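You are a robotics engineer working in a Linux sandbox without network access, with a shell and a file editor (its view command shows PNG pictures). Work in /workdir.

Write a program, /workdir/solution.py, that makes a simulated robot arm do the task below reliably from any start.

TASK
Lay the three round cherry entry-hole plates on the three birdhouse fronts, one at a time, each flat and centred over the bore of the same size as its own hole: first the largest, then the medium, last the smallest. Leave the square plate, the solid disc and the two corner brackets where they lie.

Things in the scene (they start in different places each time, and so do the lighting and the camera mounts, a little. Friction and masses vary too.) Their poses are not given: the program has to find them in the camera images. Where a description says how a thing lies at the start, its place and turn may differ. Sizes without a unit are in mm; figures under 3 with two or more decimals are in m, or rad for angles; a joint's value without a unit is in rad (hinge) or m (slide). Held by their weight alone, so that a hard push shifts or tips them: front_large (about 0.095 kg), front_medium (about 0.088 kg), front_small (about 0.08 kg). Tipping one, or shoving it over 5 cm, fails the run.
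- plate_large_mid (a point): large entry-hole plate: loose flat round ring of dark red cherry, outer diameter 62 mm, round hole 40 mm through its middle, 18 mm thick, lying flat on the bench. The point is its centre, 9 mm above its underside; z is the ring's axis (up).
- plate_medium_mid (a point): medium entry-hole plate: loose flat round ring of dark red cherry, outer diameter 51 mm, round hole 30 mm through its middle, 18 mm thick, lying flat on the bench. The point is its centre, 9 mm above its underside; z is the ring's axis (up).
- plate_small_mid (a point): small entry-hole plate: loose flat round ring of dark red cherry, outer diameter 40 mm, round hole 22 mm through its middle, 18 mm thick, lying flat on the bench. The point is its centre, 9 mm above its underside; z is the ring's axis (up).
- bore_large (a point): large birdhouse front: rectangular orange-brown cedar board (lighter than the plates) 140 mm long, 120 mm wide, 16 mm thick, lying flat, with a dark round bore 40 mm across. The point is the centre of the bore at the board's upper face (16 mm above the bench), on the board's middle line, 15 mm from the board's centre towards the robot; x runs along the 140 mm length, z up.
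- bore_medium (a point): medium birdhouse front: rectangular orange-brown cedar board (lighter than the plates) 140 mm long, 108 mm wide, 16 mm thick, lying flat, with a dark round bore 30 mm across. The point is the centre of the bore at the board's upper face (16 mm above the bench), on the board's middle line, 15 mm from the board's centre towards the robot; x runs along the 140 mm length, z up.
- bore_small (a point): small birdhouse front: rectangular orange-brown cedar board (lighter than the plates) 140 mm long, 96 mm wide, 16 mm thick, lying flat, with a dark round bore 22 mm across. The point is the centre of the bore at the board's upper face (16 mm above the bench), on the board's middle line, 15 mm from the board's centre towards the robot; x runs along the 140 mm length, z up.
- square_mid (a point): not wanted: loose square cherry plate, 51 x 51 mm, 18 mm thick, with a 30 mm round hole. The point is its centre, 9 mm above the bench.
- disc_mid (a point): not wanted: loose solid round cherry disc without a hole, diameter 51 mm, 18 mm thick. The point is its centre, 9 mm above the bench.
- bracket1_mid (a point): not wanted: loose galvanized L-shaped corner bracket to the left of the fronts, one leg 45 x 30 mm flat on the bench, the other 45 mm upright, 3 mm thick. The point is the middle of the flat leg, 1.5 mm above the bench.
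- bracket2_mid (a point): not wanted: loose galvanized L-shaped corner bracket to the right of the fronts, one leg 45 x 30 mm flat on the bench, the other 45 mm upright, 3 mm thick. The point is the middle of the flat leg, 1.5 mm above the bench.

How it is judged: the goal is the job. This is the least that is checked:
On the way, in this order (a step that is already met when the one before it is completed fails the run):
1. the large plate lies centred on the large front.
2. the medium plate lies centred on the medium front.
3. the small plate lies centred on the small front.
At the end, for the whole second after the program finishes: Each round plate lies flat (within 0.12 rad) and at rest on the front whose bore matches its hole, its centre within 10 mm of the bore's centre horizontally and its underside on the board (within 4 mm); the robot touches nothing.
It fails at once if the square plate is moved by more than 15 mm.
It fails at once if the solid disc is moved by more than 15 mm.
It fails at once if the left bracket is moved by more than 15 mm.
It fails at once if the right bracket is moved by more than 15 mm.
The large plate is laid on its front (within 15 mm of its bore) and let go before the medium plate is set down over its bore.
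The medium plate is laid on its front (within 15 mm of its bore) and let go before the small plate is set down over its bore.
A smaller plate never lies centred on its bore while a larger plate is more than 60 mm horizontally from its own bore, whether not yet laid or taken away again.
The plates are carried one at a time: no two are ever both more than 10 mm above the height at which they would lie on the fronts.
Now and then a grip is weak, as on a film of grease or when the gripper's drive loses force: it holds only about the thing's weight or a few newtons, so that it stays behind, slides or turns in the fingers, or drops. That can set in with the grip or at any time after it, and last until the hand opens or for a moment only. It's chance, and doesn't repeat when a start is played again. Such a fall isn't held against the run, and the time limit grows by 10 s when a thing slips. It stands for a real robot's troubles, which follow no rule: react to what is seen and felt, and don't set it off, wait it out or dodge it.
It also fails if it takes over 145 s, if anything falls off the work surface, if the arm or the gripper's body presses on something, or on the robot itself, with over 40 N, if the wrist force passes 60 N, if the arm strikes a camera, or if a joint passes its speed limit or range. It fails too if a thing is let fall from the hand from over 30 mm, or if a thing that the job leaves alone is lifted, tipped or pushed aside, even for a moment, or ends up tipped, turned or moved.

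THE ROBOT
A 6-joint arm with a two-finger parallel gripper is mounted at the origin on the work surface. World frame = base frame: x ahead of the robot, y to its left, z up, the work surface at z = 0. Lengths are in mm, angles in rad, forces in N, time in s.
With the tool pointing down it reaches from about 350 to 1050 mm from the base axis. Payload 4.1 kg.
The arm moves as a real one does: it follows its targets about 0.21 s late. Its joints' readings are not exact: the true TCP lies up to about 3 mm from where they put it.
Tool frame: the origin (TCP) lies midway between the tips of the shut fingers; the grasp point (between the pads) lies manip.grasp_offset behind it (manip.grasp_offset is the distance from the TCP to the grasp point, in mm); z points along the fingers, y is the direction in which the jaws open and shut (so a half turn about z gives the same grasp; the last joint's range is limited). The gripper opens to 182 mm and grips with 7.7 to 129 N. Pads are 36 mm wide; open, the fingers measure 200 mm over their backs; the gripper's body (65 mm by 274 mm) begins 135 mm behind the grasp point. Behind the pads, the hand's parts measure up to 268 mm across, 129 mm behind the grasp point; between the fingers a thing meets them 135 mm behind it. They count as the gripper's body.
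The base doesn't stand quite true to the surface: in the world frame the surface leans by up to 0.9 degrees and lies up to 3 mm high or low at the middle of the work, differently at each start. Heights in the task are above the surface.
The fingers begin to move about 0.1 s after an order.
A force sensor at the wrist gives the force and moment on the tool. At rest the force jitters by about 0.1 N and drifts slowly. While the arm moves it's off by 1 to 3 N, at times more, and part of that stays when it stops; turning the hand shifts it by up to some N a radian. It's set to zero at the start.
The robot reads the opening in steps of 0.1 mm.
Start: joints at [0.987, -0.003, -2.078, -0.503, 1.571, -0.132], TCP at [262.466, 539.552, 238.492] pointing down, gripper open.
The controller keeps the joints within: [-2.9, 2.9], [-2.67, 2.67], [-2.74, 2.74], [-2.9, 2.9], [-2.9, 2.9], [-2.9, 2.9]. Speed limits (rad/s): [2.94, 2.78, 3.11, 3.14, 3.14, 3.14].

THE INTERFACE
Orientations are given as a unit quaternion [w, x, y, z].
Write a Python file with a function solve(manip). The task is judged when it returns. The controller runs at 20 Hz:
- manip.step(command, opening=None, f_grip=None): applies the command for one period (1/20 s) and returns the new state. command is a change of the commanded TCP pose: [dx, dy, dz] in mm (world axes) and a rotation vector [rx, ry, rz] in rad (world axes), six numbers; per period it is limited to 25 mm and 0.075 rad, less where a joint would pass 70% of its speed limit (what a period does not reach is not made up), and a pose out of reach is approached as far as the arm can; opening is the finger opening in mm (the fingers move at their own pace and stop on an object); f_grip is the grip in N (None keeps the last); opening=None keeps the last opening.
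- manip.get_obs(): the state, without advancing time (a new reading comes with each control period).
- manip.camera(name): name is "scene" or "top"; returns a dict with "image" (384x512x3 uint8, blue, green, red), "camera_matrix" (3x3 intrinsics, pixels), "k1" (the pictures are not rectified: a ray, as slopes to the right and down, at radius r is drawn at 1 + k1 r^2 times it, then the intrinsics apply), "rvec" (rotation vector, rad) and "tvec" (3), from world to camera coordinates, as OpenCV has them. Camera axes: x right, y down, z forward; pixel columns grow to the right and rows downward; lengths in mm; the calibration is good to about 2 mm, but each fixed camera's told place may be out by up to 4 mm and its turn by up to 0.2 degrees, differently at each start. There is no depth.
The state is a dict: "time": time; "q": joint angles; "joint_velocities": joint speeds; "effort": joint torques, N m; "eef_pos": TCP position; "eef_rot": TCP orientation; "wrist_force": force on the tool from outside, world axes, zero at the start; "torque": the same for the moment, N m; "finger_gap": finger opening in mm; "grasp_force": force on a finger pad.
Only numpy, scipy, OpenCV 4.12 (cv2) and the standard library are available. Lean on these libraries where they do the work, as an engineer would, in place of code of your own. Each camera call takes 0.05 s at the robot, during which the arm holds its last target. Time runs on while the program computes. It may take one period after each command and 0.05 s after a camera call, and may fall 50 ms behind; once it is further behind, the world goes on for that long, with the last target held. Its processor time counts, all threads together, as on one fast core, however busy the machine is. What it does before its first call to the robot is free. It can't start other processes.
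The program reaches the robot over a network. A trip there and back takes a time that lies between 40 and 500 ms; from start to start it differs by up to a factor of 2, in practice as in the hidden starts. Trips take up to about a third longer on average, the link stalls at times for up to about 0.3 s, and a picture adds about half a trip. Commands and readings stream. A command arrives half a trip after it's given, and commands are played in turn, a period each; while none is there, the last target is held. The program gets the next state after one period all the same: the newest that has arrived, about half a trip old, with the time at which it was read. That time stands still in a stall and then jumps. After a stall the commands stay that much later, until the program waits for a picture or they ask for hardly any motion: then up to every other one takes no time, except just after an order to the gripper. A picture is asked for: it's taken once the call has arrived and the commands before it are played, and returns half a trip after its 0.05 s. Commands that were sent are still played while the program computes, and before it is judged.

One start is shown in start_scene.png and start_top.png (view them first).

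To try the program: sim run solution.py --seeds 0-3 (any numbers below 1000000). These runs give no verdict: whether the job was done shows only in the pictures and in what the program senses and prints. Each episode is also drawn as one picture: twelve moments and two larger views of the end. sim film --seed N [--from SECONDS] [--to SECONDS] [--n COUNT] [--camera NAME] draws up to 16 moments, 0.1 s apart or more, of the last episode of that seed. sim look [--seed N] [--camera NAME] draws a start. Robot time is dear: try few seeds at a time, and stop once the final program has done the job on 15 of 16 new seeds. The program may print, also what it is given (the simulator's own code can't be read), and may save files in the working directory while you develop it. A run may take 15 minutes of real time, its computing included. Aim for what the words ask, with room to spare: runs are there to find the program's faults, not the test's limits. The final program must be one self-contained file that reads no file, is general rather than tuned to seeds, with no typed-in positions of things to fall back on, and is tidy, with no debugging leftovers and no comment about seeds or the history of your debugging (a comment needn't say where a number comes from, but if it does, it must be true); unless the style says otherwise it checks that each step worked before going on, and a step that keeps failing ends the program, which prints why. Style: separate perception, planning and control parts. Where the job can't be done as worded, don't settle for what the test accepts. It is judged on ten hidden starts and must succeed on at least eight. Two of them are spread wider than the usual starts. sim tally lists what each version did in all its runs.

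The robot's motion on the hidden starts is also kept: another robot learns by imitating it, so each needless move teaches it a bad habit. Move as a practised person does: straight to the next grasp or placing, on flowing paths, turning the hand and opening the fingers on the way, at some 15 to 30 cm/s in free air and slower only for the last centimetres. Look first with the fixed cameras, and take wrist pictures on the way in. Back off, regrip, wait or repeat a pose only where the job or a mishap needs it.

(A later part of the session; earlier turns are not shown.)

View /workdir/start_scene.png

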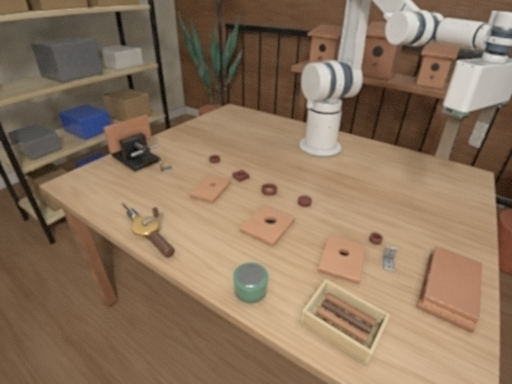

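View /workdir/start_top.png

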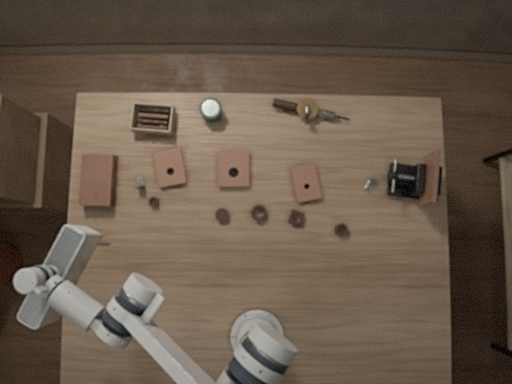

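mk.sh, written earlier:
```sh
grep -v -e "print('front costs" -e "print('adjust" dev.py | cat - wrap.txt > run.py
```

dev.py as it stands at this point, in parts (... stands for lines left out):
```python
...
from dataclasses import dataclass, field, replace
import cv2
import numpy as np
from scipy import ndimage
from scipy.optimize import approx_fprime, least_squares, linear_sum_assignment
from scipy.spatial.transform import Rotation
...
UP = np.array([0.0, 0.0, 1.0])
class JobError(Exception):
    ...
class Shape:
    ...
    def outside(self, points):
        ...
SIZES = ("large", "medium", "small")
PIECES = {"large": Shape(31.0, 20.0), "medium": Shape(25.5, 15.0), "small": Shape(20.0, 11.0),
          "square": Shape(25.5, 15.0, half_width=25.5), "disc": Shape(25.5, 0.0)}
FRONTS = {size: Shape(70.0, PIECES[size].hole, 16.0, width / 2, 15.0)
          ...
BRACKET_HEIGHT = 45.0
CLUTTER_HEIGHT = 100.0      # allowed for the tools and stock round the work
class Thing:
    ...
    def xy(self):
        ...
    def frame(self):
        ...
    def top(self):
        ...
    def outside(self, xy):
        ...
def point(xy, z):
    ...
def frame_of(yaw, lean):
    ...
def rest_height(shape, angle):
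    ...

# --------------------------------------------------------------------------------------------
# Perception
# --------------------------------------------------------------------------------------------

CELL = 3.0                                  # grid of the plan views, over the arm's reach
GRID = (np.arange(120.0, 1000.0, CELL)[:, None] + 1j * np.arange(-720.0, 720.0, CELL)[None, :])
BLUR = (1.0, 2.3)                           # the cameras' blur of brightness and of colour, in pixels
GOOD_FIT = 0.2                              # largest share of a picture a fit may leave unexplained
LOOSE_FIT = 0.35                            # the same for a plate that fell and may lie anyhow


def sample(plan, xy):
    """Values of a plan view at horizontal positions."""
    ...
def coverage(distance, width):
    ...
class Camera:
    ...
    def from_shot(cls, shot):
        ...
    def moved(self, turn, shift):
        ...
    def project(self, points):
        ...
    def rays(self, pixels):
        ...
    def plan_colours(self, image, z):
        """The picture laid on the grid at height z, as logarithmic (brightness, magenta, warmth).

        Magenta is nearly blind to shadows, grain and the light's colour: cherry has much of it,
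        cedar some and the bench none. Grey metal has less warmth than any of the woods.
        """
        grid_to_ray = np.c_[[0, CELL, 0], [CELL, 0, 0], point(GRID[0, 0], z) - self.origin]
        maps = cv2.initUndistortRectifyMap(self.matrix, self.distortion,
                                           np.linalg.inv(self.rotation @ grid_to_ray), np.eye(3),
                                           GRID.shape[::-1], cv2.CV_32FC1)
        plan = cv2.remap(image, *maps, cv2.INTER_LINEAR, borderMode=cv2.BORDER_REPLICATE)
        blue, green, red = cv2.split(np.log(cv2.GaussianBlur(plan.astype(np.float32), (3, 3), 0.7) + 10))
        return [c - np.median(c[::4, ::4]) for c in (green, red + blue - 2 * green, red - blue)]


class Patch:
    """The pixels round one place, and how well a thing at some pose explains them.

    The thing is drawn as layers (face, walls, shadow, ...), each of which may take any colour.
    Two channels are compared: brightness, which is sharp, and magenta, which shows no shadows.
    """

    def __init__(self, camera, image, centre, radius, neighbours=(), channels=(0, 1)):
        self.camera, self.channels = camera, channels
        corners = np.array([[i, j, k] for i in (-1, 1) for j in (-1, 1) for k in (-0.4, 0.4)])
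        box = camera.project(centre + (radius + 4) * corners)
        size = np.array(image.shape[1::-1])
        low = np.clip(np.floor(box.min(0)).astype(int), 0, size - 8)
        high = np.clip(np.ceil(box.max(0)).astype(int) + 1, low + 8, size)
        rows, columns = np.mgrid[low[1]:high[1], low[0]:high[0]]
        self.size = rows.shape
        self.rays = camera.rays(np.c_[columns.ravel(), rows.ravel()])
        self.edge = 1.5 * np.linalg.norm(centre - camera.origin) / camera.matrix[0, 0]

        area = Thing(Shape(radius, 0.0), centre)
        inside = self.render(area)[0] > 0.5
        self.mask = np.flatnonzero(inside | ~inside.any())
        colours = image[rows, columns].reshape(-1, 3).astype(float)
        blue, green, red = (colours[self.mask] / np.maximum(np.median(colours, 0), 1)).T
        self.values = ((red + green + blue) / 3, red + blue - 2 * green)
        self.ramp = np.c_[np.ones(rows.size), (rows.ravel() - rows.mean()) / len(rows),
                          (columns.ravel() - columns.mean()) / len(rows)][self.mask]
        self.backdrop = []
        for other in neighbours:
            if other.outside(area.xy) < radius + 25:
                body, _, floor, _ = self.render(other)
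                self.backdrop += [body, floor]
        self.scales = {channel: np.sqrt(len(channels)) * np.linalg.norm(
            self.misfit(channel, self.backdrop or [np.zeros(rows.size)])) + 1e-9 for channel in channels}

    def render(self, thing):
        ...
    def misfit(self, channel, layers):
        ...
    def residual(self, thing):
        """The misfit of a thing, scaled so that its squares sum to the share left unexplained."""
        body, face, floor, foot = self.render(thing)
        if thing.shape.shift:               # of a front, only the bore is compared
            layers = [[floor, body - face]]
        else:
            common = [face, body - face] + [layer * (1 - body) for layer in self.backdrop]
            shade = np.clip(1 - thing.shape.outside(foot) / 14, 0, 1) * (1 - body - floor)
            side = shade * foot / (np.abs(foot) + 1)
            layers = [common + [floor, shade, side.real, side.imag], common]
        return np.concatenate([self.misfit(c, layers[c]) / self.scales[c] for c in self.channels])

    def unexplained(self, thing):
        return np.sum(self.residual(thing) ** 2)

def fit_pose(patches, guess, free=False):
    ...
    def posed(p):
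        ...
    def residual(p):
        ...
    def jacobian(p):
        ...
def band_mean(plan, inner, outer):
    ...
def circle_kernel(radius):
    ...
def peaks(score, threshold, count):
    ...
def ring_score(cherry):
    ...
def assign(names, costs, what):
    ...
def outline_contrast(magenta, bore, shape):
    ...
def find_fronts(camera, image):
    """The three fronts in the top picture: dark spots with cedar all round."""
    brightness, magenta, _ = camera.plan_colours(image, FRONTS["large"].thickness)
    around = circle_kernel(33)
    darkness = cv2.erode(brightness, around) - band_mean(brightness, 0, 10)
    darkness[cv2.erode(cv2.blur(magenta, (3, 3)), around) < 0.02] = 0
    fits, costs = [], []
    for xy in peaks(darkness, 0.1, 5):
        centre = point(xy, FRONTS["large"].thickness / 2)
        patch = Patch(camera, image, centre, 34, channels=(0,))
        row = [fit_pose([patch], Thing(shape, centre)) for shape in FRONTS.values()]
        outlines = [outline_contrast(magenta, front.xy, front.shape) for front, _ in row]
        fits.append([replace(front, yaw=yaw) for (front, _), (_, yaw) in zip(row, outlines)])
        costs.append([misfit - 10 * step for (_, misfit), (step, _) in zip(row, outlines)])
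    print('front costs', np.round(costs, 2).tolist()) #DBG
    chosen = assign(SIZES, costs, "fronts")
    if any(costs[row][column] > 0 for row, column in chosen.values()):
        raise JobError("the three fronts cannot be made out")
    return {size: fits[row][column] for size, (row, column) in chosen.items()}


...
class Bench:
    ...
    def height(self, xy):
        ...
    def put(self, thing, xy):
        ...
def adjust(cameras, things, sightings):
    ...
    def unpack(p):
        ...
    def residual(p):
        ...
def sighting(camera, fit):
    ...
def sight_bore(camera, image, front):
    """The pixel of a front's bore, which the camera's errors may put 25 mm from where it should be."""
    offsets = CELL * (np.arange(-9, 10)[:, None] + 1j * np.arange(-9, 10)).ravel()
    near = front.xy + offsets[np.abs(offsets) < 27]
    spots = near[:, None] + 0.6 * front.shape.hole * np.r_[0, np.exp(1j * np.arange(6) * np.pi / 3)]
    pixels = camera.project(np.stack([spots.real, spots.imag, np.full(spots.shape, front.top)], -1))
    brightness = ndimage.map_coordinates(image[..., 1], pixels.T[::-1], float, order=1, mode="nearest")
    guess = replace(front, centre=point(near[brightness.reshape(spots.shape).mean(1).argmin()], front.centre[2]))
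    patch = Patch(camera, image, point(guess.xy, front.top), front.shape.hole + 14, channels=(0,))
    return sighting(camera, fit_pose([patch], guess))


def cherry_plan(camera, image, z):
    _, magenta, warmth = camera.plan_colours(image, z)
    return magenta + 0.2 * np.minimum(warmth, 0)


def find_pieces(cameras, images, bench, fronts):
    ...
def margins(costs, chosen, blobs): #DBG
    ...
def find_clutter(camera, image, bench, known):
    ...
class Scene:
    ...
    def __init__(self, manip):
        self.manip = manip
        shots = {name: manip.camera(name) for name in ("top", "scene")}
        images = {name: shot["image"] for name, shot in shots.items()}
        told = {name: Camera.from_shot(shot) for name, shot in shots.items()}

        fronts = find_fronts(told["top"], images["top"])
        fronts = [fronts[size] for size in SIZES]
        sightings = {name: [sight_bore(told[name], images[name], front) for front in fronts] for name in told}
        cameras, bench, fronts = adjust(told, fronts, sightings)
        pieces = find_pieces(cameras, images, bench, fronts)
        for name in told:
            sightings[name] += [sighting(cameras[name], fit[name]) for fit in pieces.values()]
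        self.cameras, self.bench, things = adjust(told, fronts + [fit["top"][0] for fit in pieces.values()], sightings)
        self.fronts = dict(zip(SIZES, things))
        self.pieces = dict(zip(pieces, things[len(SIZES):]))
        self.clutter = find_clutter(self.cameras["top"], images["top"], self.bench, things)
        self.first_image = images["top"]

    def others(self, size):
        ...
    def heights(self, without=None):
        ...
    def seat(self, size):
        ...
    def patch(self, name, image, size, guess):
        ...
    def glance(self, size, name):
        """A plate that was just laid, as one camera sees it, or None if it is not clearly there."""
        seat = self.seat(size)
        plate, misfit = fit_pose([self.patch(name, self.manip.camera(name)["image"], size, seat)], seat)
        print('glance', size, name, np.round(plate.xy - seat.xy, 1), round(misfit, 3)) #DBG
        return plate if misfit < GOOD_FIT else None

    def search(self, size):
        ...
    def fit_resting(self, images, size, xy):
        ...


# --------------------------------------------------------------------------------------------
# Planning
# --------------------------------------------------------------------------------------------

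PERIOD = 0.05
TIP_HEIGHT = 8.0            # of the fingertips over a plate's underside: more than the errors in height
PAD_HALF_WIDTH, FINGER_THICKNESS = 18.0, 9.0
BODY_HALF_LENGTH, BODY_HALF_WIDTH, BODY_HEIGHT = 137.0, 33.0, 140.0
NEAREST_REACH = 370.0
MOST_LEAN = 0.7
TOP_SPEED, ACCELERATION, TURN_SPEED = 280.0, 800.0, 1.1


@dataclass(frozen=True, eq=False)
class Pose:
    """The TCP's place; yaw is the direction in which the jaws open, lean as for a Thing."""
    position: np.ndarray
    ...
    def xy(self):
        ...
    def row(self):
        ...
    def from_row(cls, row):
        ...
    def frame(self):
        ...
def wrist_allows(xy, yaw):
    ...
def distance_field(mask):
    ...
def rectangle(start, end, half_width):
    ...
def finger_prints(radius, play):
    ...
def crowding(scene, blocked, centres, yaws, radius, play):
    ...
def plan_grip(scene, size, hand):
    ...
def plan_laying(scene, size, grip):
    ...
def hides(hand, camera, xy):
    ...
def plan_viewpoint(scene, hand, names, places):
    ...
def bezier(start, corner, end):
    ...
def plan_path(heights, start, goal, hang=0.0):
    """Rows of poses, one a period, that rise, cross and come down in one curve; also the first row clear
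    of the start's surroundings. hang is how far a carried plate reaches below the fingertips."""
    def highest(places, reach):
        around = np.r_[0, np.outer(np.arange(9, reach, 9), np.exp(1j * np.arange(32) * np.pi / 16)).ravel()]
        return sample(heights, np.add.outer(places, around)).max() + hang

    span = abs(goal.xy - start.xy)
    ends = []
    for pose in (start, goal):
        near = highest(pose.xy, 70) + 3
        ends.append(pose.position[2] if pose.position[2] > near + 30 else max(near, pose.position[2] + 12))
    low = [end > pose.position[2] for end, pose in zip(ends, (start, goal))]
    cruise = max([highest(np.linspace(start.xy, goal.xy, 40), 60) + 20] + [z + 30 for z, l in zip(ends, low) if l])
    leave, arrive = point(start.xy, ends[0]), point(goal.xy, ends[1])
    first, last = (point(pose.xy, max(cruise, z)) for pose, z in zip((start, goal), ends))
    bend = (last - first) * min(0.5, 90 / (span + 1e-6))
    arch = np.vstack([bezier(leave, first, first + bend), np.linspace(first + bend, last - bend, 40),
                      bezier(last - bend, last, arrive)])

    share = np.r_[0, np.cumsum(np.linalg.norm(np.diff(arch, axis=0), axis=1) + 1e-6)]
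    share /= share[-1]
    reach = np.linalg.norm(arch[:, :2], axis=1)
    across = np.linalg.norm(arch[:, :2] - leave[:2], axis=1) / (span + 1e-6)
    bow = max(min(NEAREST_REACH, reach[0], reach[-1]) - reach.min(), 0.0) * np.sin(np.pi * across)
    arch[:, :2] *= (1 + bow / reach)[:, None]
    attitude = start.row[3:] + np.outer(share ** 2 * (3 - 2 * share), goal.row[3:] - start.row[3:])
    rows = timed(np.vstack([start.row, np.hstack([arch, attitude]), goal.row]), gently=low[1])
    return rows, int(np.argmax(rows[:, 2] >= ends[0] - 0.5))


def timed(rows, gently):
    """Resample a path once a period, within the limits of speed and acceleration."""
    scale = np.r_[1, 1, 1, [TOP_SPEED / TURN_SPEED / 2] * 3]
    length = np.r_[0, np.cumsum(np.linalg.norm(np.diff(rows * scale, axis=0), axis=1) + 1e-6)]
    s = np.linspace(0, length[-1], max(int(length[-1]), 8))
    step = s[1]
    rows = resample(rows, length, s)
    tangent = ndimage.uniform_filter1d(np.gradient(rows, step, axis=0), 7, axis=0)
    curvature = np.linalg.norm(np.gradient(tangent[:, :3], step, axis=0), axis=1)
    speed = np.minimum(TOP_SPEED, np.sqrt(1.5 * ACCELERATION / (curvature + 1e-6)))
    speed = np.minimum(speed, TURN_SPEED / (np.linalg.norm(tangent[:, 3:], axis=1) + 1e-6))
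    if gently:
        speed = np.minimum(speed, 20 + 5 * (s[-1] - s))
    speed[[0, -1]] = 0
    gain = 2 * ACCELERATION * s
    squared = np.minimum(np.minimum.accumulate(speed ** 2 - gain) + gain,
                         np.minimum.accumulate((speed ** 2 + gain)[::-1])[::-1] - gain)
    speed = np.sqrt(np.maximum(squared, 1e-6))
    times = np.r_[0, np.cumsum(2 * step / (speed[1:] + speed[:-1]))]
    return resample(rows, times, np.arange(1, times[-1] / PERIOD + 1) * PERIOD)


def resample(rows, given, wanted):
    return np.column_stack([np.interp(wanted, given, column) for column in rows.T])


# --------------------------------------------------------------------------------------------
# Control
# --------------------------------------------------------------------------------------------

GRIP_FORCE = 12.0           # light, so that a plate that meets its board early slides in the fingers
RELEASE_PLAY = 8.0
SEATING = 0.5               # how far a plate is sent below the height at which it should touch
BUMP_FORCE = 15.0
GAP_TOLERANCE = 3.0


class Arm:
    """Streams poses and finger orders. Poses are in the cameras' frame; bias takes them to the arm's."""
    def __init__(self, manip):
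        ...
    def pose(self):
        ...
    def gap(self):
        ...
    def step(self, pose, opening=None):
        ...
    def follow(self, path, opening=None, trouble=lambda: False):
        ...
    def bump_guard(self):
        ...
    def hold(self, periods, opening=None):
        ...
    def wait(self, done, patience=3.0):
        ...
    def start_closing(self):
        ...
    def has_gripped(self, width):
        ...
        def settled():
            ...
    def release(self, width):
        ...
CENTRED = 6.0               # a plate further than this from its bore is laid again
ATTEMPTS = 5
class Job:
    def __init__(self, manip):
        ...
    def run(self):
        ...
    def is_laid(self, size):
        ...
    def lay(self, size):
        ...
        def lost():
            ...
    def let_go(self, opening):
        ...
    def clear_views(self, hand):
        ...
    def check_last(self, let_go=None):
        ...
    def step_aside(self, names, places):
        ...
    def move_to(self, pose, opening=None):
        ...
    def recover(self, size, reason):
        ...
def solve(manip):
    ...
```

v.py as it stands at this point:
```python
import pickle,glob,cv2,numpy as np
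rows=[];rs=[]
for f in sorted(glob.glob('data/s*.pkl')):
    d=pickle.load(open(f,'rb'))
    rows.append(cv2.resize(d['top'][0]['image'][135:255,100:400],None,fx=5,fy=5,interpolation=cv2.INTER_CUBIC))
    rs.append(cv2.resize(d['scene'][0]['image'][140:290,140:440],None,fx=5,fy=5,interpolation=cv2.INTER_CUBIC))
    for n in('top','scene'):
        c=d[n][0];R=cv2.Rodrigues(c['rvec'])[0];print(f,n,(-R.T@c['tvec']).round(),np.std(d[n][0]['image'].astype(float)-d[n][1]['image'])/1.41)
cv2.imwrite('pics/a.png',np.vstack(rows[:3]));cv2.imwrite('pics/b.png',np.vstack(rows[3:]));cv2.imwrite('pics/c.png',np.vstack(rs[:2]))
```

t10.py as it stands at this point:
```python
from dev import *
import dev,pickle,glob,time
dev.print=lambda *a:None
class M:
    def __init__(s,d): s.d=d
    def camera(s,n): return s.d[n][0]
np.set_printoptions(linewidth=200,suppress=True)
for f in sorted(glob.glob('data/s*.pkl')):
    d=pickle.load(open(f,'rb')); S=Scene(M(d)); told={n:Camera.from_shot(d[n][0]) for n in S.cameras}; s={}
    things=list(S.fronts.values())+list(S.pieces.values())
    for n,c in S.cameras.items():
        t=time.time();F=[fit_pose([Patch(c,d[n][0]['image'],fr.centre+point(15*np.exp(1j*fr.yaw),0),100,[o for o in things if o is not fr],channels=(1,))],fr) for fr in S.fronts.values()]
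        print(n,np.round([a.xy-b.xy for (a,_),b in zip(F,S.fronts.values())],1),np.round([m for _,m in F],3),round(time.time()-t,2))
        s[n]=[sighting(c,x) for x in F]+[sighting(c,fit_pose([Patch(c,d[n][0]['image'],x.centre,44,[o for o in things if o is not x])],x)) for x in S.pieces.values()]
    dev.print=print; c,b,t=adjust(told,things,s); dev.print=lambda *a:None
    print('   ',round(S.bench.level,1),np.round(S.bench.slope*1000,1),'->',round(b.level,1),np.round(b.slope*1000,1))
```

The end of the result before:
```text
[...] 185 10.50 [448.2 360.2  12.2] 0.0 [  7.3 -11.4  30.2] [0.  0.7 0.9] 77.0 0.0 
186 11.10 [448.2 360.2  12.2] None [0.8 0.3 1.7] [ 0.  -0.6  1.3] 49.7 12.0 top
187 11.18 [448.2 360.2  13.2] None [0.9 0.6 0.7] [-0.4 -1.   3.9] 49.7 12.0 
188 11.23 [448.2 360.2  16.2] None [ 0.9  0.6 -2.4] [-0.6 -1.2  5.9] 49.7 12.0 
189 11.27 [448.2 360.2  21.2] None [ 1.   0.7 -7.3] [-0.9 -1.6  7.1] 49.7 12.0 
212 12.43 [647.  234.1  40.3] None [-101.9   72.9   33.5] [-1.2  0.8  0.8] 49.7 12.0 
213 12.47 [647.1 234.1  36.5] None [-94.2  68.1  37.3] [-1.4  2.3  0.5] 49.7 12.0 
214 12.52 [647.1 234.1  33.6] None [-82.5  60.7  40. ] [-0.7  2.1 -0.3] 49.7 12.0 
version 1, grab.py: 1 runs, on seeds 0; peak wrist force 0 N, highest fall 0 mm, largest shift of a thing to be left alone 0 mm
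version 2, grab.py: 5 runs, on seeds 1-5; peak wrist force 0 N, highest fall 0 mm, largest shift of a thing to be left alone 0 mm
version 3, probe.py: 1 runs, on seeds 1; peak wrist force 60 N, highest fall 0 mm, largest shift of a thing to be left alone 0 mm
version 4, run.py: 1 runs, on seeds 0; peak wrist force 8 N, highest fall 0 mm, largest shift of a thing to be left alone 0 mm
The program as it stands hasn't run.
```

```bash
cd /workdir; python3 - <<'E'
s=open('dev.py').read()
s=s.replace('''    for pose in (start, goal):
        near = highest(pose.xy, 70) + 3
        ends.append(pose.position[2] if pose.position[2] > near + 30 else max(near, pose.position[2] + 12))
''','''    for pose, settling in ((start, 0), (goal, 12)):     # the lagging arm needs a run to get onto the line
        near, z = highest(pose.xy, 70) + 3, pose.position[2]
        ends.append(z if z > near + 30 else max(near, z + 12) + settling)
''').replace("[z + 30 for z, l","[z + 25 for z, l").replace("20 + 5 * (s[-1] - s)","18 + 4 * (s[-1] - s)").replace("280.0, 800.0, 1.1","270.0, 700.0, 1.1")
s=s.replace("SEATING = 0.5 ","SEATING = 1.0 ").replace("return plate if misfit < GOOD_FIT else None","return plate if misfit < LOOSE_FIT else None").replace("TIP_HEIGHT = 8.0 ","TIP_HEIGHT = 7.5 ")
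open('dev.py','w').write(s)
E
sh mk.sh; sim run run.py --seeds 1-4 | tee out.txt; sim tally | tail -2
cat > lg2.py <<'E'
import pickle,sys,numpy as np
np.set_printoptions(suppress=True)
for f in sys.argv[1:]:
    d=pickle.load(open(f,'rb')); L=d['log']; P=d['obs']['eef_pos']+np.cumsum([c[:3] for c,_,_ in L],0); E=np.array([o['eef_pos'] for *_,o in L]); F=np.array([o['wrist_force'][2] for *_,o in L]); G=np.array([o['grasp_force'] for *_,o in L])
    print(f,'end off',(E[-1]-P[-1]).round(1))
    for i,(c,op,o) in enumerate(L):
        if op is not None and not np.any(c[:3]) and (i and L[i-1][1] is None):
            k=i-25+np.argmax(E[i-25:i+15,2]<P[i,2]+14); j=i+np.argmax((G[i:]>1) if op==0 else (G[i:]<1))
            print('  ',round(o['time'],1),'op',op,'lateral at top',np.linalg.norm((E[k]-P[i])[:2]).round(1),'off at event',(E[j]-P[i]).round(1),'Fz',F[max(i-3,0):j+6].max().round(1),'gap',round(L[min(j+3,len(L)-1)][2]['finger_gap'],1))
E
python3 lg2.py $(grep -o '/workdir/logs.*' out.txt)
```

```text
seed 1: ran (34.28 s, 0.93 s of it while the program computed)
  peaks (forces smoothed over 0.04 s; joint_speed as a share of its limit): {'wrist_N': 8.03, 'joint_speed': 0.25}
  printed:
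    margins {'large': ((453+456j), 3.25, 0.104), 'medium': ((426-321j), 2.17, 0.084), 'small': ((420+51j), 1.19, 0.08), 'square': ((480-42j), 2.17, 0.059), 'disc': ((423-126j), 1.19, 0.058)}
    grip large [454.7 455.4   8.6] [ 4.000e-02  6.757e+01  1.300e+01 -4.500e-01  0.000e+00]
    grip medium [ 425.6 -320.4    7.9] [ 4.000e-02  6.308e+01  1.300e+01 -4.500e-01  0.000e+00]
    glance large top (1.3-0.1j) 0.155
    grip small [422.2  50.9   8.3] [ 0.04 29.67 13.   -0.45  0.  ]
    glance medium top (-3.4+2.5j) 0.14
    Looking for the small plate: it slipped from the fingers.
      rest (422+51j) [413.5  52.3   8.3] 0.123 [414.9  52.4  10.4] (-0.28+0.1j) 0.111
    search small [339.+717.j 120.+519.j 120.+411.j 422. +51.j] [413.5  52.3   8.3] 0j 0.123
    grip small [413.5  52.3   8.3] [ 0.04 34.63 13.   -0.45  0.  ]
    glance small scene (0.3+1.6j) 0.079
    DONE 28.1 {'large': 1, 'medium': 1, 'small': 2} [ 2.1 -1.   0. ]
    final large [((-0.8+0.6j), 0.15), ((0.7+0.7j), 0.17), ((0.1+0.5j), 0.16)]
    final medium [((-4.2+3.8j), 0.17), ((-2.7+3j), 0.11), ((-3.6+3.3j), 0.14)]
    final small [((1.4+2.1j), 0.27), ((0.3+1.4j), 0.08), ((1.2+2.1j), 0.18)]
    /workdir/logs/1799220179_6279.pkl
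seed 2: ran (31.21 s, 0.9 s of it while the program computed)
  peaks (forces smoothed over 0.04 s; joint_speed as a share of its limit): {'wrist_N': 18.88, 'joint_speed': 0.24}
  printed:
    margins {'large': ((507+114j), 2.27, 0.124), 'medium': ((501-3j), 1.92, 0.079), 'small': ((459-237j), 1.52, 0.077), 'square': ((315-42j), 2.01, 0.072), 'disc': ((294+465j), 1.52, 0.054)}
    grip large [504.3 114.    9.9] [ 4.00e-02  6.51e+01  1.30e+01 -4.50e-01  0.00e+00]
    grip medium [499.3  -2.9   8.9] [ 0.04 20.18 13.   -0.45  0.  ]
    glance large scene (5.7+3.4j) 0.456
    Looking for the large plate: it is not seen centred on its bore.
      rest (558-117j) [ 558.4 -117.4   24. ] 0.178 [ 558.7 -118.7   21.2] (-0.14+0.11j) 0.143
    search large [558.-117.j 120.+528.j 333.+717.j] [ 558.4 -117.4   24. ] 0j 0.178
    grip medium [499.3  -2.9   8.9] [ 0.04 20.18 13.   -0.45  0.  ]
    grip small [ 456.9 -237.1    6.8] [ 4.000e-02  5.413e+01  1.300e+01 -4.500e-01  0.000e+00]
    glance medium top (-2.1+0.2j) 0.169
    glance small scene (1.8+0.5j) 0.105
    DONE 25.5 {'large': 1, 'medium': 2, 'small': 1} [-1.5  0.7  0. ]
    final large [((1.7-1.1j), 0.19), ((6.5+1.7j), 0.15), ((3.1-0.7j), 0.18)]
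    final medium [((-2.6-0.1j), 0.2), ((-0.2+1.1j), 0.1), ((-1.6+0.6j), 0.15)]
    final small [((-1.2+0.3j), 0.26), ((0.8+0.1j), 0.08), ((0.2+0.1j), 0.17)]
    /workdir/logs/1799220160_6284.pkl
seed 3: ran (27.87 s, 0.56 s of it while the program computed)
  peaks (forces smoothed over 0.04 s; joint_speed as a share of its limit): {'wrist_N': 19.83, 'joint_speed': 0.24}
  printed:
    margins {'large': ((543+54j), 2.49, 0.12), 'medium': ((399-336j), 1.58, 0.075), 'small': ((522-189j), 1.44, 0.098), 'square': ((423+348j), 1.79, 0.064), 'disc': ((471+192j), 1.44, 0.046)}
    grip large [540.8  51.9   8.3] [ 0.04 36.24 13.   -0.45  0.  ]
    grip medium [ 397.6 -336.5    8.1] [ 4.0e-02  1.0e+02  1.3e+01 -4.5e-01  0.0e+00]
    glance large top (0.1+0.4j) 0.18
    grip small [ 519.6 -194.     8.4] [ 0.04 34.6  13.   -0.45  0.  ]
    glance medium top (0.2-0.5j) 0.141
    glance small scene (4.4-2j) 0.086
    DONE 21.7 {'large': 1, 'medium': 1, 'small': 1} [-3.2  1.6  0. ]
    final large [((-0.2+0.6j), 0.17), ((1+0.3j), 0.1), ((0.4+0.3j), 0.14)]
    final medium [((-0.1-0.9j), 0.17), ((-1.4-0.3j), 0.08), ((-0.2-0.5j), 0.12)]
    final small [((3.1-0.5j), 0.21), ((4.3-2.1j), 0.06), ((4.2-1.6j), 0.14)]
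    /workdir/logs/1799220160_6283.pkl
seed 4: ran (29.04 s, 0.52 s of it while the program computed)
  peaks (forces smoothed over 0.04 s; joint_speed as a share of its limit): {'wrist_N': 14.35, 'joint_speed': 0.24}
  printed:
    margins {'large': ((534+195j), 2.6, 0.13), 'medium': ((426+0j), 1.3, 0.094), 'small': ((444+399j), 1.4, 0.079), 'square': ((489-183j), 1.3, 0.099), 'disc': ((468-354j), 1.4, 0.066)}
    grip large [532.5 193.7   9.9] [ 4.000e-02  6.647e+01  1.300e+01 -4.500e-01  0.000e+00]
    grip medium [428.4   1.7   9.7] [ 4.0e-02  1.0e+02  1.3e+01 -4.5e-01  0.0e+00]
    glance large top (-1.6-0.5j) 0.104
    grip small [445.4 400.1  10.9] [ 4.00e-02  4.57e+01  1.30e+01 -4.50e-01  0.00e+00]
    glance medium scene (-0.9+0.8j) 0.337
    glance small scene (2.1-0.2j) 0.126
    DONE 23.1 {'large': 1, 'medium': 1, 'small': 1} [ 0.2 -0.1  0. ]
    final large [((-1.6-0.5j), 0.11), ((-2.3-3.2j), 0.21), ((-1.5-1.4j), 0.16)]
    final medium [((-1.9+0.7j), 0.15), ((-0.2+1.6j), 0.32), ((-0.8+1.4j), 0.24)]
    final small [((1.5-0.3j), 0.19), ((1.6-0.7j), 0.12), ((1.6-0.5j), 0.15)]
    /workdir/logs/1799220161_6285.pkl
seed 1 drawn, picture: /workdir/pics/film_12_1.png
seed 2 drawn, picture: /workdir/pics/film_12_2.png
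seed 3 drawn, picture: /workdir/pics/film_12_3.png
seed 4 drawn, picture: /workdir/pics/film_12_4.png
4 run
version 5, run.py: 4 runs, on seeds 1-4; peak wrist force 20 N, highest fall 0 mm, largest shift of a thing to be left alone 0 mm
The program as it stands hasn't run.
/workdir/logs/1799220179_6279.pkl end off [ 23.9 -62.9  -9.1]
   3.7 op 0.0 lateral at top 7.1 off at event [0.3 0.5 1.2] Fz 3.2 gap 60.9
   7.4 op 78.0 lateral at top 1.5 off at event [2.8 0.1 2.8] Fz 0.5 gap 77.2
   10.3 op 0.0 lateral at top 0.3 off at event [ 0.2 -0.1  1.3] Fz 7.0 gap 50.5
   14.7 op 67.0 lateral at top 5.3 off at event [0.2 0.3 1.2] Fz 0.2 gap 66.4
   17.4 op 0.0 lateral at top 1.3 off at event [1.2 0.5 1.6] Fz 7.4 gap 38.9
   23.1 op 0.0 lateral at top 1.6 off at event [0.5 0.3 1.3] Fz 8.2 gap 38.9
   26.0 op 56.0 lateral at top 10.7 off at event [0.2 0.5 1.2] Fz 0.6 gap 55.1
/workdir/logs/1799220160_6284.pkl end off [ 26.2 -36.4  -6.3]
   4.3 op 0.0 lateral at top 2.5 off at event [0.2 0.3 1.2] Fz 4.7 gap 60.9
   6.8 op 78.0 lateral at top 1.6 off at event [ 2.6 -0.3  2.6] Fz 0.6 gap 77.4
   8.9 op 0.0 lateral at top 5.9 off at event [0.6 0.3 1.3] Fz 5.7 gap 49.7
   13.7 op 0.0 lateral at top 2.4 off at event [2.4 0.1 2.3] Fz 7.6 gap 49.7
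   16.8 op 67.0 lateral at top 6.1 off at event [2.1 0.8 3.1] Fz 18.8 gap 65.7
   20.6 op 0.0 lateral at top 0.7 off at event [0.1 0.7 1.1] Fz 6.8 gap 39.6
   23.7 op 56.0 lateral at top 3.7 off at event [1.  0.1 2. ] Fz 7.3 gap 55.5
/workdir/logs/1799220160_6283.pkl end off [ 21.5 -45.4  -5.1]
   4.6 op 0.0 lateral at top 1.6 off at event [ 0.8 -0.   1.6] Fz 7.3 gap 62.0
   6.9 op 78.0 lateral at top 148.3 off at event [0.3 0.6 1.3] Fz 0.3 gap 77.2
   9.8 op 0.0 lateral at top 0.5 off at event [ 0.1 -0.4  1.4] Fz 6.6 gap 49.4
   14.0 op 67.0 lateral at top 5.5 off at event [ 1.5 -0.   2.6] Fz 20.4 gap 66.4
   17.5 op 0.0 lateral at top 4.0 off at event [0.4 0.4 1.2] Fz 5.9 gap 39.4
   19.8 op 56.0 lateral at top 148.7 off at event [ 2.1 -0.9  3.8] Fz 19.2 gap 55.1
/workdir/logs/1799220161_6285.pkl end off [ 67.2 -91.3 -20.6]
   4.5 op 0.0 lateral at top 1.2 off at event [0.8 0.6 1.5] Fz 3.7 gap 62.4
   8.5 op 78.0 lateral at top 3.0 off at event [0.8 0.3 2. ] Fz 8.1 gap 76.4
   11.6 op 0.0 lateral at top 1.1 off at event [1.1 0.1 1.6] Fz 8.1 gap 51.2
   15.1 op 67.0 lateral at top 4.8 off at event [0.1 0.2 1.2] Fz 0.3 gap 66.3
   17.4 op 0.0 lateral at top 0.9 off at event [0.5 0.8 1.3] Fz 6.2 gap 39.7
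   20.9 op 56.0 lateral at top 3.5 off at event [2.  0.6 3. ] Fz 13.7 gap 54.7
```

```bash
cd /workdir; cat > lg3.py <<'E'
import pickle,sys,numpy as np,cv2
np.set_printoptions(suppress=True)
d=pickle.load(open('logs/1799220179_6279.pkl','rb')); L=d['log']; P=d['obs']['eef_pos']+np.cumsum([c[:3] for c,_,_ in L],0); E=np.array([o['eef_pos'] for *_,o in L])
for i,(c,op,o) in enumerate(L):
    if op is not None and not np.any(c[:3]) and (i and L[i-1][1] is None):
        print(op,P[i].round(),'from',P[i-30].round()); print((E[i-6:i+12]-P[i]).T.round(1))
d=pickle.load(open('logs/1799220160_6284.pkl','rb'))
ims=[cv2.resize(s['image'][130:280,130:330],None,fx=4,fy=4,interpolation=cv2.INTER_CUBIC) for n,k,s in d['shots'] if n=='scene']
cv2.imwrite('pics/a.png',np.hstack([ims[1],ims[-1]]))
E
python3 lg3.py | tr -d '\n' | sed 's/\]\]/]]\n/g; s/\] \[/]\n[/g; s/\[\[/\n[[/g' | tr -s ' '
```

View /workdir/pics/a.png

```text
0.0 [455. 455. 7.] from [329. 510. 175.]
[[-24.4 -19.1 -13.2 -10.5 -8.7 -7.5 -6.1 -4.5 -3.2 -2.1 -1.2 -0.9 -0.6 -0.5 -0.3 -0.2 -0. 0.1]
[ 7.8 3.9 -0.7 -2.6 -3.7 -4.1 -3.7 -2.7 -1.8 -0.9 -0.3 -0.1 0.1 0.2 0.2 0.2 0.4 0.4]
[ 60.7 50.4 36.7 28.9 22.4 17.2 13.5 11.2 9.7 8.1 6.3 5.2 3.9 2.8 1.8 1.4 1.2 1.2]]
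78.0 [601. -31. 21.] from [552. 133. 70.]
[[-5.5 -2.1 -1. -0.4 -0.3 -0.2 0.1 0.5 0.9 1.5 1.9 2.1 2.4 2.5 2.6 2.8 2.9 3. ]
[24. 13.5 9.7 6.3 3.3 2.3 1.7 1.4 1.1 0.9 0.8 0.6 0.5 0.4 0.3 0.1 0.1 0. ]
[44.9 39.8 36.6 31.9 24.1 19.9 15.6 12.3 9.7 7.4 5.9 4.7 3.7 3.3 3. 2.8 2.8 2.8]]
0.0 [ 426. -320. 6.] from [ 521. -163. 61.]
[[18.4 15.7 11. 7.3 2.9 1. 0.1 0.2 0.3 0.3 0.3 0.3 0.3 0.3 0.3 0.3 0.4 0.4]
[28.2 23.4 15.3 9.1 3.3 1.6 0.8 -0.1 -0.2 -0.2 -0.2 -0.2 -0.2 -0.3 -0.3 -0.2 -0.2 -0.2]
[52.9 51.6 48.1 43.5 34. 27.4 22.5 1.3 1.3 1.3 1.3 1.3 1.2 1.3 1.3 1.3 1.3 1.3]]
67.0 [584. 315. 22.] from [543. 150. 71.]
[[ -4.9 -4.4 -4.3 -3.2 -2.9 -2.3 -1.9 -1.6 -1.2 -1. -0.7 -0.4 -0.2 -0.1 -0.1 0.1 0.2 0.3]
[-27.7 -22.8 -17.2 -11.6 -10. -7.4 -5. -3.7 -2.7 -2.1 -1.4 -0.8 -0.4 -0.3 -0.1 0.1 0.3 0.4]
[ 40.1 37. 31.6 25.2 22.8 18.3 13.2 10.2 7.7 6.4 4.7 3.1 2.1 1.7 1.5 1.3 1.2 1.2]]
0.0 [421. 51. 7.] from [518. 207. 61.]
[[21.8 18.8 15.7 12.7 10.8 9.3 8.4 1.2 1.2 1.3 1.2 0.9 0.8 0.6 0.5 0.5 0.4 0.4]
[30.3 24.8 17.9 11.6 8.8 7.1 6.3 0.5 0.4 0.4 0.4 0.4 0.4 0.4 0.4 0.4 0.4 0.3]
[52. 50.1 47.1 41.3 35.9 30.3 26. 1.6 1.6 1.6 1.5 1.3 1.2 1. 1. 0.9 0.9 0.9]]
0.0 [415. 51. 7.] from [420. -96. 118.]
[[ 2.9 2.6 2.1 1.3 0.5 -0.2 -0.7 -1. -1.1 -1.2 -1. -0.6 -0.5 -0.2 -0.1 0.1 0.2 0.4]
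[-31.4 -25.1 -17. -10.2 -5.9 -3.7 -2.5 -1.8 -1.6 -1.1 -0.9 -0.8 -0.7 -0.5 -0.2 -0.1 0.1 0.2]
[ 59.3 54.7 47.6 39.3 31.5 25.4 20.2 16.5 14.5 9.3 6.7 5. 4.1 2.9 2. 1.6 1.4 1.3]]
56.0 [ 563. -184. 21.] from [472. -39. 70.]
[[-13.5 -9.6 -8. -6.3 -5.6 -4.8 -4.1 -2.7 -1.8 -1.3 -0.9 -0.6 -0.4 -0.4 -0.3 0. 0.2 0.3]
[ 28.9 21. 18.1 15. 13.4 11.5 9.9 7.1 5.2 3.9 2.9 2.1 1.6 1.4 1.1 0.7 0.5 0.5]
[ 39.2 32.8 29.7 24.7 20.6 16.3 13.3 9.2 6.8 5.1 3.8 2.7 1.9 1.7 1.3 1.2 1.2 1.2]]
```

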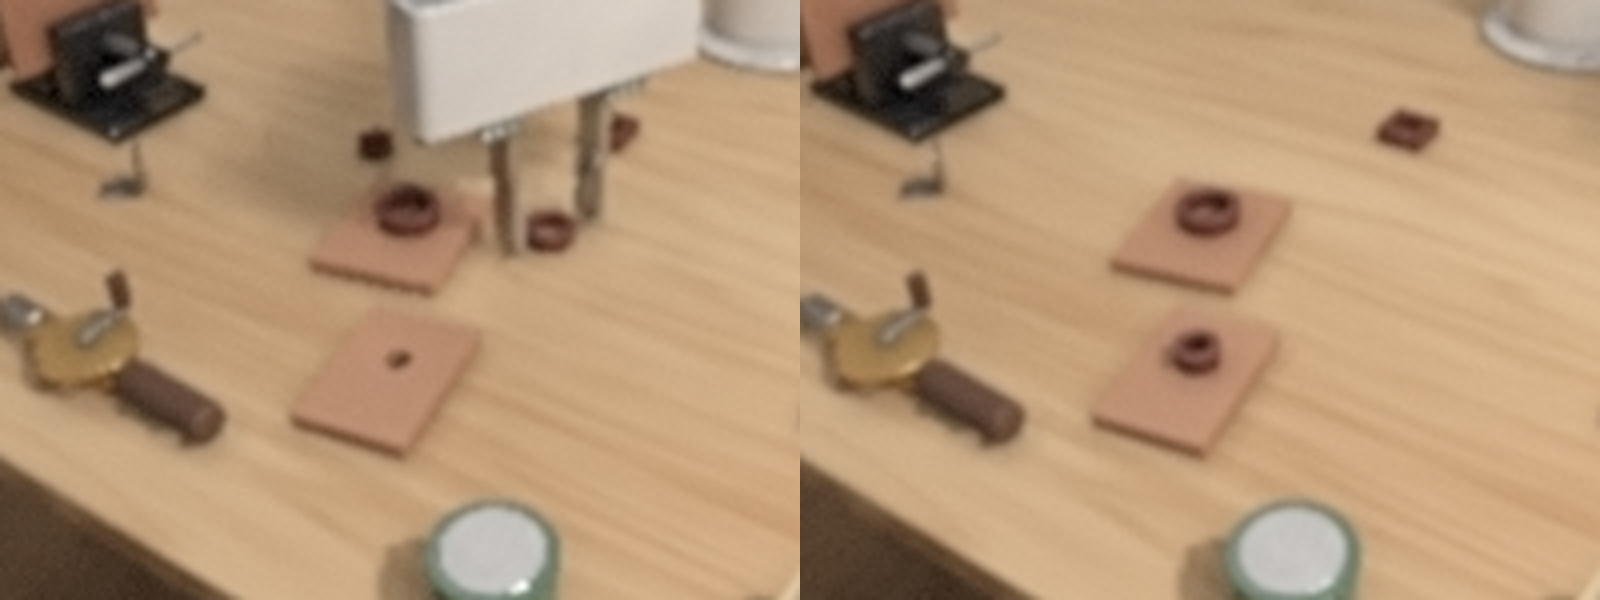

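```bash
cd /workdir; python3 - <<'E'
s=open('dev.py').read()
s=s.replace('''        if thing.shape.shift:               # of a front, only the bore is compared
            layers = [[floor, body - face]]
        else:
            common = [face, body - face] + [layer * (1 - body) for layer in self.backdrop]
            shade = np.clip(1 - thing.shape.outside(foot) / 14, 0, 1) * (1 - body - floor)
            side = shade * foot / (np.abs(foot) + 1)
            layers = [common + [floor, shade, side.real, side.imag], common]
        return np.concatenate([self.misfit(c, layers[c]) / self.scales[c] for c in self.channels])
''','''        common = [face, body - face] + [layer * (1 - body) for layer in self.backdrop]
        if thing.shape.shift:               # a front shows its bore by brightness, its outline by hue
            layers = {BRIGHTNESS: [floor, body - face], HUE: common + [floor]}
        else:
            shade = np.clip(1 - thing.shape.outside(foot) / 14, 0, 1) * (1 - body - floor)
            side = shade * foot / (np.abs(foot) + 1)
            layers = {BRIGHTNESS: common + [floor, shade, side.real, side.imag], MAGENTA: common, HUE: common}
        return np.concatenate([self.misfit(c, layers[c]) / self.scales[c] for c in self.channels])
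''')
s=s.replace("BLUR = (1.0, 2.3)                           # the cameras' blur of brightness and of colour, in pixels","BRIGHTNESS, MAGENTA, HUE = range(3)         # the channels of a patch\nBLUR = (1.0, 2.3, 2.3)                      # the cameras' blur of each, in pixels")
s=s.replace("channels=(0, 1)","channels=(BRIGHTNESS, MAGENTA)").replace("channels=(0,)","channels=(BRIGHTNESS,)")
s=s.replace("red + blue - 2 * green)\n        self.ramp","red + blue - 2 * green,\n                       np.log((red + 0.1) * (blue + 0.1) / (green + 0.1) ** 2))\n        self.ramp")
open('dev.py','w').write(s)
E
sed -i 's/channels=(1,)/channels=(2,)/' t10.py; OMP_NUM_THREADS=1 python3 t10.py
```

```text
top [ 0.8-0.4j -0.8+0.1j -2.6-2.3j] [0.084 0.146 0.323] 0.03
scene [-0.4+3.6j -4.6-1.3j -0.3-0.3j] [0.093 0.065 0.061] 0.07
adjust 10 12.0 [ 0.5 -2.1 -0.  -1.6 -0.4 -1.   0.2  0.8 -0.2  1.6  0.5 -0.2  0.9  0.8  1.9] 2
    1.6 (3.2+7.9j) -> 1.6 (4.9+11.1j)
top [-0.1-0.5j -0.9-0.6j -1.9+1.2j] [0.047 0.064 0.186] 0.04
scene [ 1.1+0.9j -1.2-1.j   1.2+4.4j] [0.082 0.036 0.04 ] 0.06
adjust 6 5.1 [ 1.   0.3  0.1  0.3 -0.8 -0.5  0.2 -0.7  0.5 -0.3  0.8  1.3 -0.6 -0.6  0.7] 0
    -0.9 (-1.4+0.9j) -> -1.0 (-3.7+4j)
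top [ 0. -0.5j -2.3-1.1j -0.4-0.6j] [0.057 0.075 0.298] 0.04
scene [1.4+0.3j 0.3-0.8j 1.7+0.3j] [0.04  0.043 0.047] 0.07
adjust 7 3.1 [-0.3 -0.1  0.1 -0.   0.3 -0.4  0.4 -0.6 -0.3  0.  -0.3  1.  -0.5  0.3 -0.2] 2
    -0.8 (3.5-1.2j) -> -0.8 (1.6-0.9j)
top [-0.3-1.5j -0.2+0.5j -2.8-1.9j] [0.04  0.054 0.224] 0.04
scene [4.4+2.5j 3.8+1.1j 0.2+0.3j] [0.03  0.056 0.021] 0.06
adjust 6 6.3 [-0.3 -0.9 -0.1 -0.6  0.3 -0.7  0.9 -0.2 -0.3  0.6 -0.3  1.1 -0.3 -0.3  1.5] 2
    -0.1 (1.5+8.8j) -> -0.4 (-1.8+8.7j)
top [ 0.4+0.4j -1.9-0.5j -1.5-0.8j] [0.047 0.143 0.083] 0.03
scene [-1.1+1.4j -5.6-0.1j -0. -0.2j] [0.106 0.076 0.037] 0.05
adjust 4 7.3 [-0.1 -0.2 -0.4 -0.2  0.1  0.1  0.1  0.6  0.2  0.2 -0.1 -0.5  0.3 -0.6  0.7] 0
    0.3 (-4.2+3.1j) -> 0.5 (-3.4+4.4j)
top [-0.3+0.2j -2.6-1.1j -1.9-1.3j] [0.037 0.044 0.13 ] 0.04
scene [2.3+2.4j 0.6+2.j  1.8+1.2j] [0.051 0.065 0.06 ] 0.06
adjust 5 5.4 [ 0.1  0.2 -0.5  0.1 -0.  -0.   0.3 -0.   0.5 -0.1  0.   0.2 -0.2 -0.7  1. ] 0
    -0.0 (1.3+7.4j) -> -0.3 (-4.2+6j)
```

```bash
cd /workdir; python3 - <<'E'
s=open('dev.py').read()
def rep(a,b):
    global s
    assert s.count(a)==1,(a,s.count(a)); s=s.replace(a,b)
rep("np.log((red + 0.1) * (blue + 0.1) / (green + 0.1) ** 2))","np.clip(np.log((red + 0.1) * (blue + 0.1) / (green + 0.1) ** 2), -0.13, 0.13))")
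rep(", MAGENTA: common, HUE: common}",", MAGENTA: common}")
rep('''def cherry_plan''','''def sight_outline(camera, image, front, things):
    """The pixel of a front's bore, going by the board's outline."""
    middle = front.centre + point(front.shape.shift * np.exp(1j * front.yaw), 0.0)
    patch = Patch(camera, image, middle, 100, [thing for thing in things if thing is not front], channels=(HUE,))
    return sighting(camera, fit_pose([patch], front))


def cherry_plan''')
rep('''        for name in told:
            sightings[name] += [sighting(cameras[name], fit[name]) for fit in pieces.values()]
        self.cameras, self.bench, things = adjust(told, fronts + [fit["top"][0] for fit in pieces.values()], sightings)
''','''        things = fronts + [fit["top"][0] for fit in pieces.values()]
        for name, camera in cameras.items():
            outlines = [sight_outline(camera, images[name], front, things) for front in fronts]
            both = np.ma.masked_invalid([sightings[name], outlines]).mean(0).filled(np.nan)
            sightings[name] = list(both) + [sighting(camera, fit[name]) for fit in pieces.values()]
        self.cameras, self.bench, things = adjust(told, things, sightings)
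''')
rep("for pose, settling in ((start, 0), (goal, 12)):     # the lagging arm needs a run to get onto the line","for pose, settling in ((start, 0), (goal, 10 if hang else 20)):     # the lagging arm needs a straight run")
rep("18 + 4 * (s[-1] - s)","20 + 3 * (s[-1] - s)")
rep("GRIP_FORCE = 12.0","GRIP_FORCE = 10.0"); rep("SEATING = 1.0","SEATING = 0.5"); rep("TIP_HEIGHT = 7.5","TIP_HEIGHT = 7.0")
open('dev.py','w').write(s)
E
cat > t11.py <<'E'
from dev import *
import dev,pickle,glob,time
dev.print=lambda *a:None
class M:
    def __init__(s,d): s.d=d
    def camera(s,n): return s.d[n]
np.set_printoptions(linewidth=200,suppress=True)
for f in sorted(glob.glob('logs/*.pkl')):
    d=pickle.load(open(f,'rb')); sh=d['shots']; S=Scene(M({n:s for n,_,s in sh[:2]})); print(f,round(S.bench.level,1),np.round(S.bench.slope*1000,1))
    for z in SIZES: S.pieces[z]=S.seat(z)
    for z in SIZES:
        seat=S.seat(z); print('  ',z,[(n[0],complex(np.round(a.xy-seat.xy,1)),round(float(b),2)) for n,_,s in sh for a,b in [fit_pose([S.patch(n,s['image'],z,seat)],seat)]])
E
OMP_NUM_THREADS=1 python3 t11.py
```

```text
logs/1799220059_5401.pkl 1.5 (2.7+8.9j)
   large [('t', (-3.2+3.4j), 0.81), ('s', (6.4+11.3j), 0.71), ('t', (-1.1-0j), 0.13), ('s', (0.1+1.5j), 0.17), ('s', (0.3+1.2j), 0.19), ('t', (-1.3+0.4j), 0.13), ('s', (0.1+1j), 0.17)]
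   medium [('t', (-2.5-1.7j), 0.68), ('s', (8.3+2.8j), 0.74), ('t', (-2.6-1.3j), 0.75), ('s', (0.7+0.7j), 0.11), ('s', (0.6+0.8j), 0.1), ('t', (-1.1+1.1j), 0.14), ('s', (0.5+0.7j), 0.12)]
   small [('t', (-3.4+1.3j), 0.62), ('s', (-0.2-0.2j), 0.94), ('t', (-3.6+0.9j), 0.68), ('s', (-0.1+0.3j), 0.78), ('s', (1.3+1.5j), 0.09), ('t', (0.9+1.5j), 0.22), ('s', (1.1+1.7j), 0.11)]
logs/1799220160_6283.pkl -0.8 (2.5-0.8j)
   large [('t', (-2.8+2.1j), 0.78), ('s', (14.7+12.7j), 0.6), ('t', (0.2+0.5j), 0.18), ('t', (-0.3+0.6j), 0.17), ('s', (0.3+0j), 0.1), ('t', (-0+0.6j), 0.17), ('s', 0.3j, 0.1)]
   medium [('t', (-1.6-2.6j), 0.69), ('s', (9.3+2.6j), 0.63), ('t', (-1.5-2.7j), 0.71), ('t', (1.4+0.2j), 0.14), ('s', (-1.1-0j), 0.08), ('t', (1-0.1j), 0.17), ('s', (-1.3+0j), 0.07)]
   small [('t', (-3.5+2.5j), 0.67), ('s', (-0.8-0.9j), 0.86), ('t', (-3.6+2.8j), 0.69), ('t', (-4+7.9j), 0.73), ('s', (3.7-1.9j), 0.08), ('t', (3.7-0.5j), 0.19), ('s', (3.6-2.1j), 0.06)]
logs/1799220160_6284.pkl -0.3 (0.7+8.9j)
   large [('t', (-2.5+2.3j), 0.76), ('s', (9.2+11.6j), 0.69), ('s', (3+2.5j), 0.46), ('t', (3+0.1j), 0.19), ('s', (3.3+1.1j), 0.17), ('t', (0.9-0.8j), 0.23), ('s', (4.4-4.5j), 0.61), ('t', (1.5-0.7j), 0.19), ('s', (3.9+0.9j), 0.14)]
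   medium [('t', (-1.7-3j), 0.73), ('s', (9+1.9j), 0.67), ('s', (9.5+2.3j), 0.65), ('t', (-1.8-3j), 0.71), ('s', (9.9+1.8j), 0.66), ('t', (-2+0.1j), 0.17), ('s', (-1.6+0.5j), 0.1), ('t', (-2.6-0.2j), 0.2), ('s', (-1.9+0.3j), 0.1)]
   small [('t', (-2.3+0.4j), 0.66), ('s', (-0.5-0.9j), 1.0), ('s', (-1.2-0.4j), 1.03), ('t', (-2.3-0j), 0.63), ('s', (-0.9-0.7j), 1.01), ('t', (-2.3+0j), 0.62), ('s', (1.7+0.4j), 0.1), ('t', (0.8+1.2j), 0.25), ('s', (0.9+0.2j), 0.08)]
logs/1799220161_6285.pkl 0.4 (-4.1+4j)
   large [('t', (-3+3.5j), 0.81), ('s', (7.1+10.7j), 0.59), ('t', (-1.7-0.9j), 0.1), ('s', (-1.6-3.4j), 0.2), ('s', (-1.6-3.3j), 0.2), ('t', (-1.8-0.9j), 0.11), ('s', (-2.3-3.8j), 0.21)]
   medium [('t', (-1.3-4.2j), 0.74), ('s', (10.5+1.8j), 0.65), ('t', (-1.5-4.4j), 0.72), ('s', (1.2+0.8j), 0.34), ('s', (2.6+1.9j), 0.27), ('t', (-0.4+0.9j), 0.15), ('s', (2+1.5j), 0.33)]
   small [('t', (-5-1j), 0.63), ('s', (0.1+0.4j), 0.87), ('t', (-2.9-0.8j), 0.85), ('s', (0.2+0.4j), 0.85), ('s', (2.9+0.2j), 0.12), ('t', (1.8+0.2j), 0.19), ('s', (2.4-0.3j), 0.11)]
logs/1799220179_6279.pkl -0.9 (-2.4+2.5j)
   large [('t', (-3.7+1.6j), 0.75), ('s', (10+7.8j), 0.61), ('t', (1.4+0j), 0.16), ('t', (-1.5+1.2j), 0.25), ('t', (1.3-0.1j), 0.15), ('s', (0.6+0.9j), 0.14), ('s', (0.4+0.9j), 0.15), ('t', (-0.9+0.8j), 0.15), ('s', (0.3+0.6j), 0.17)]
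   medium [('t', (-3.4-2.1j), 0.69), ('s', (9.4+1j), 0.7), ('t', (-3.4-1.7j), 0.62), ('t', (-3+3.4j), 0.15), ('t', (-3.5+2.7j), 0.15), ('s', (-1.4+3.2j), 0.08), ('s', (-1.3+3.3j), 0.07), ('t', (-3.9+4.6j), 0.16), ('s', (-2.2+3.3j), 0.11)]
   small [('t', (-1.9+0j), 0.63), ('s', (-3.3-2.3j), 0.76), ('t', (-3+0.3j), 0.6), ('t', (-1.4-0.5j), 0.63), ('t', (0.9+0.3j), 0.91), ('s', (-5.7-4j), 0.71), ('s', (0.4+0.1j), 0.08), ('t', (1.8+1.1j), 0.25), ('s', (0.6+0.1j), 0.09)]
```

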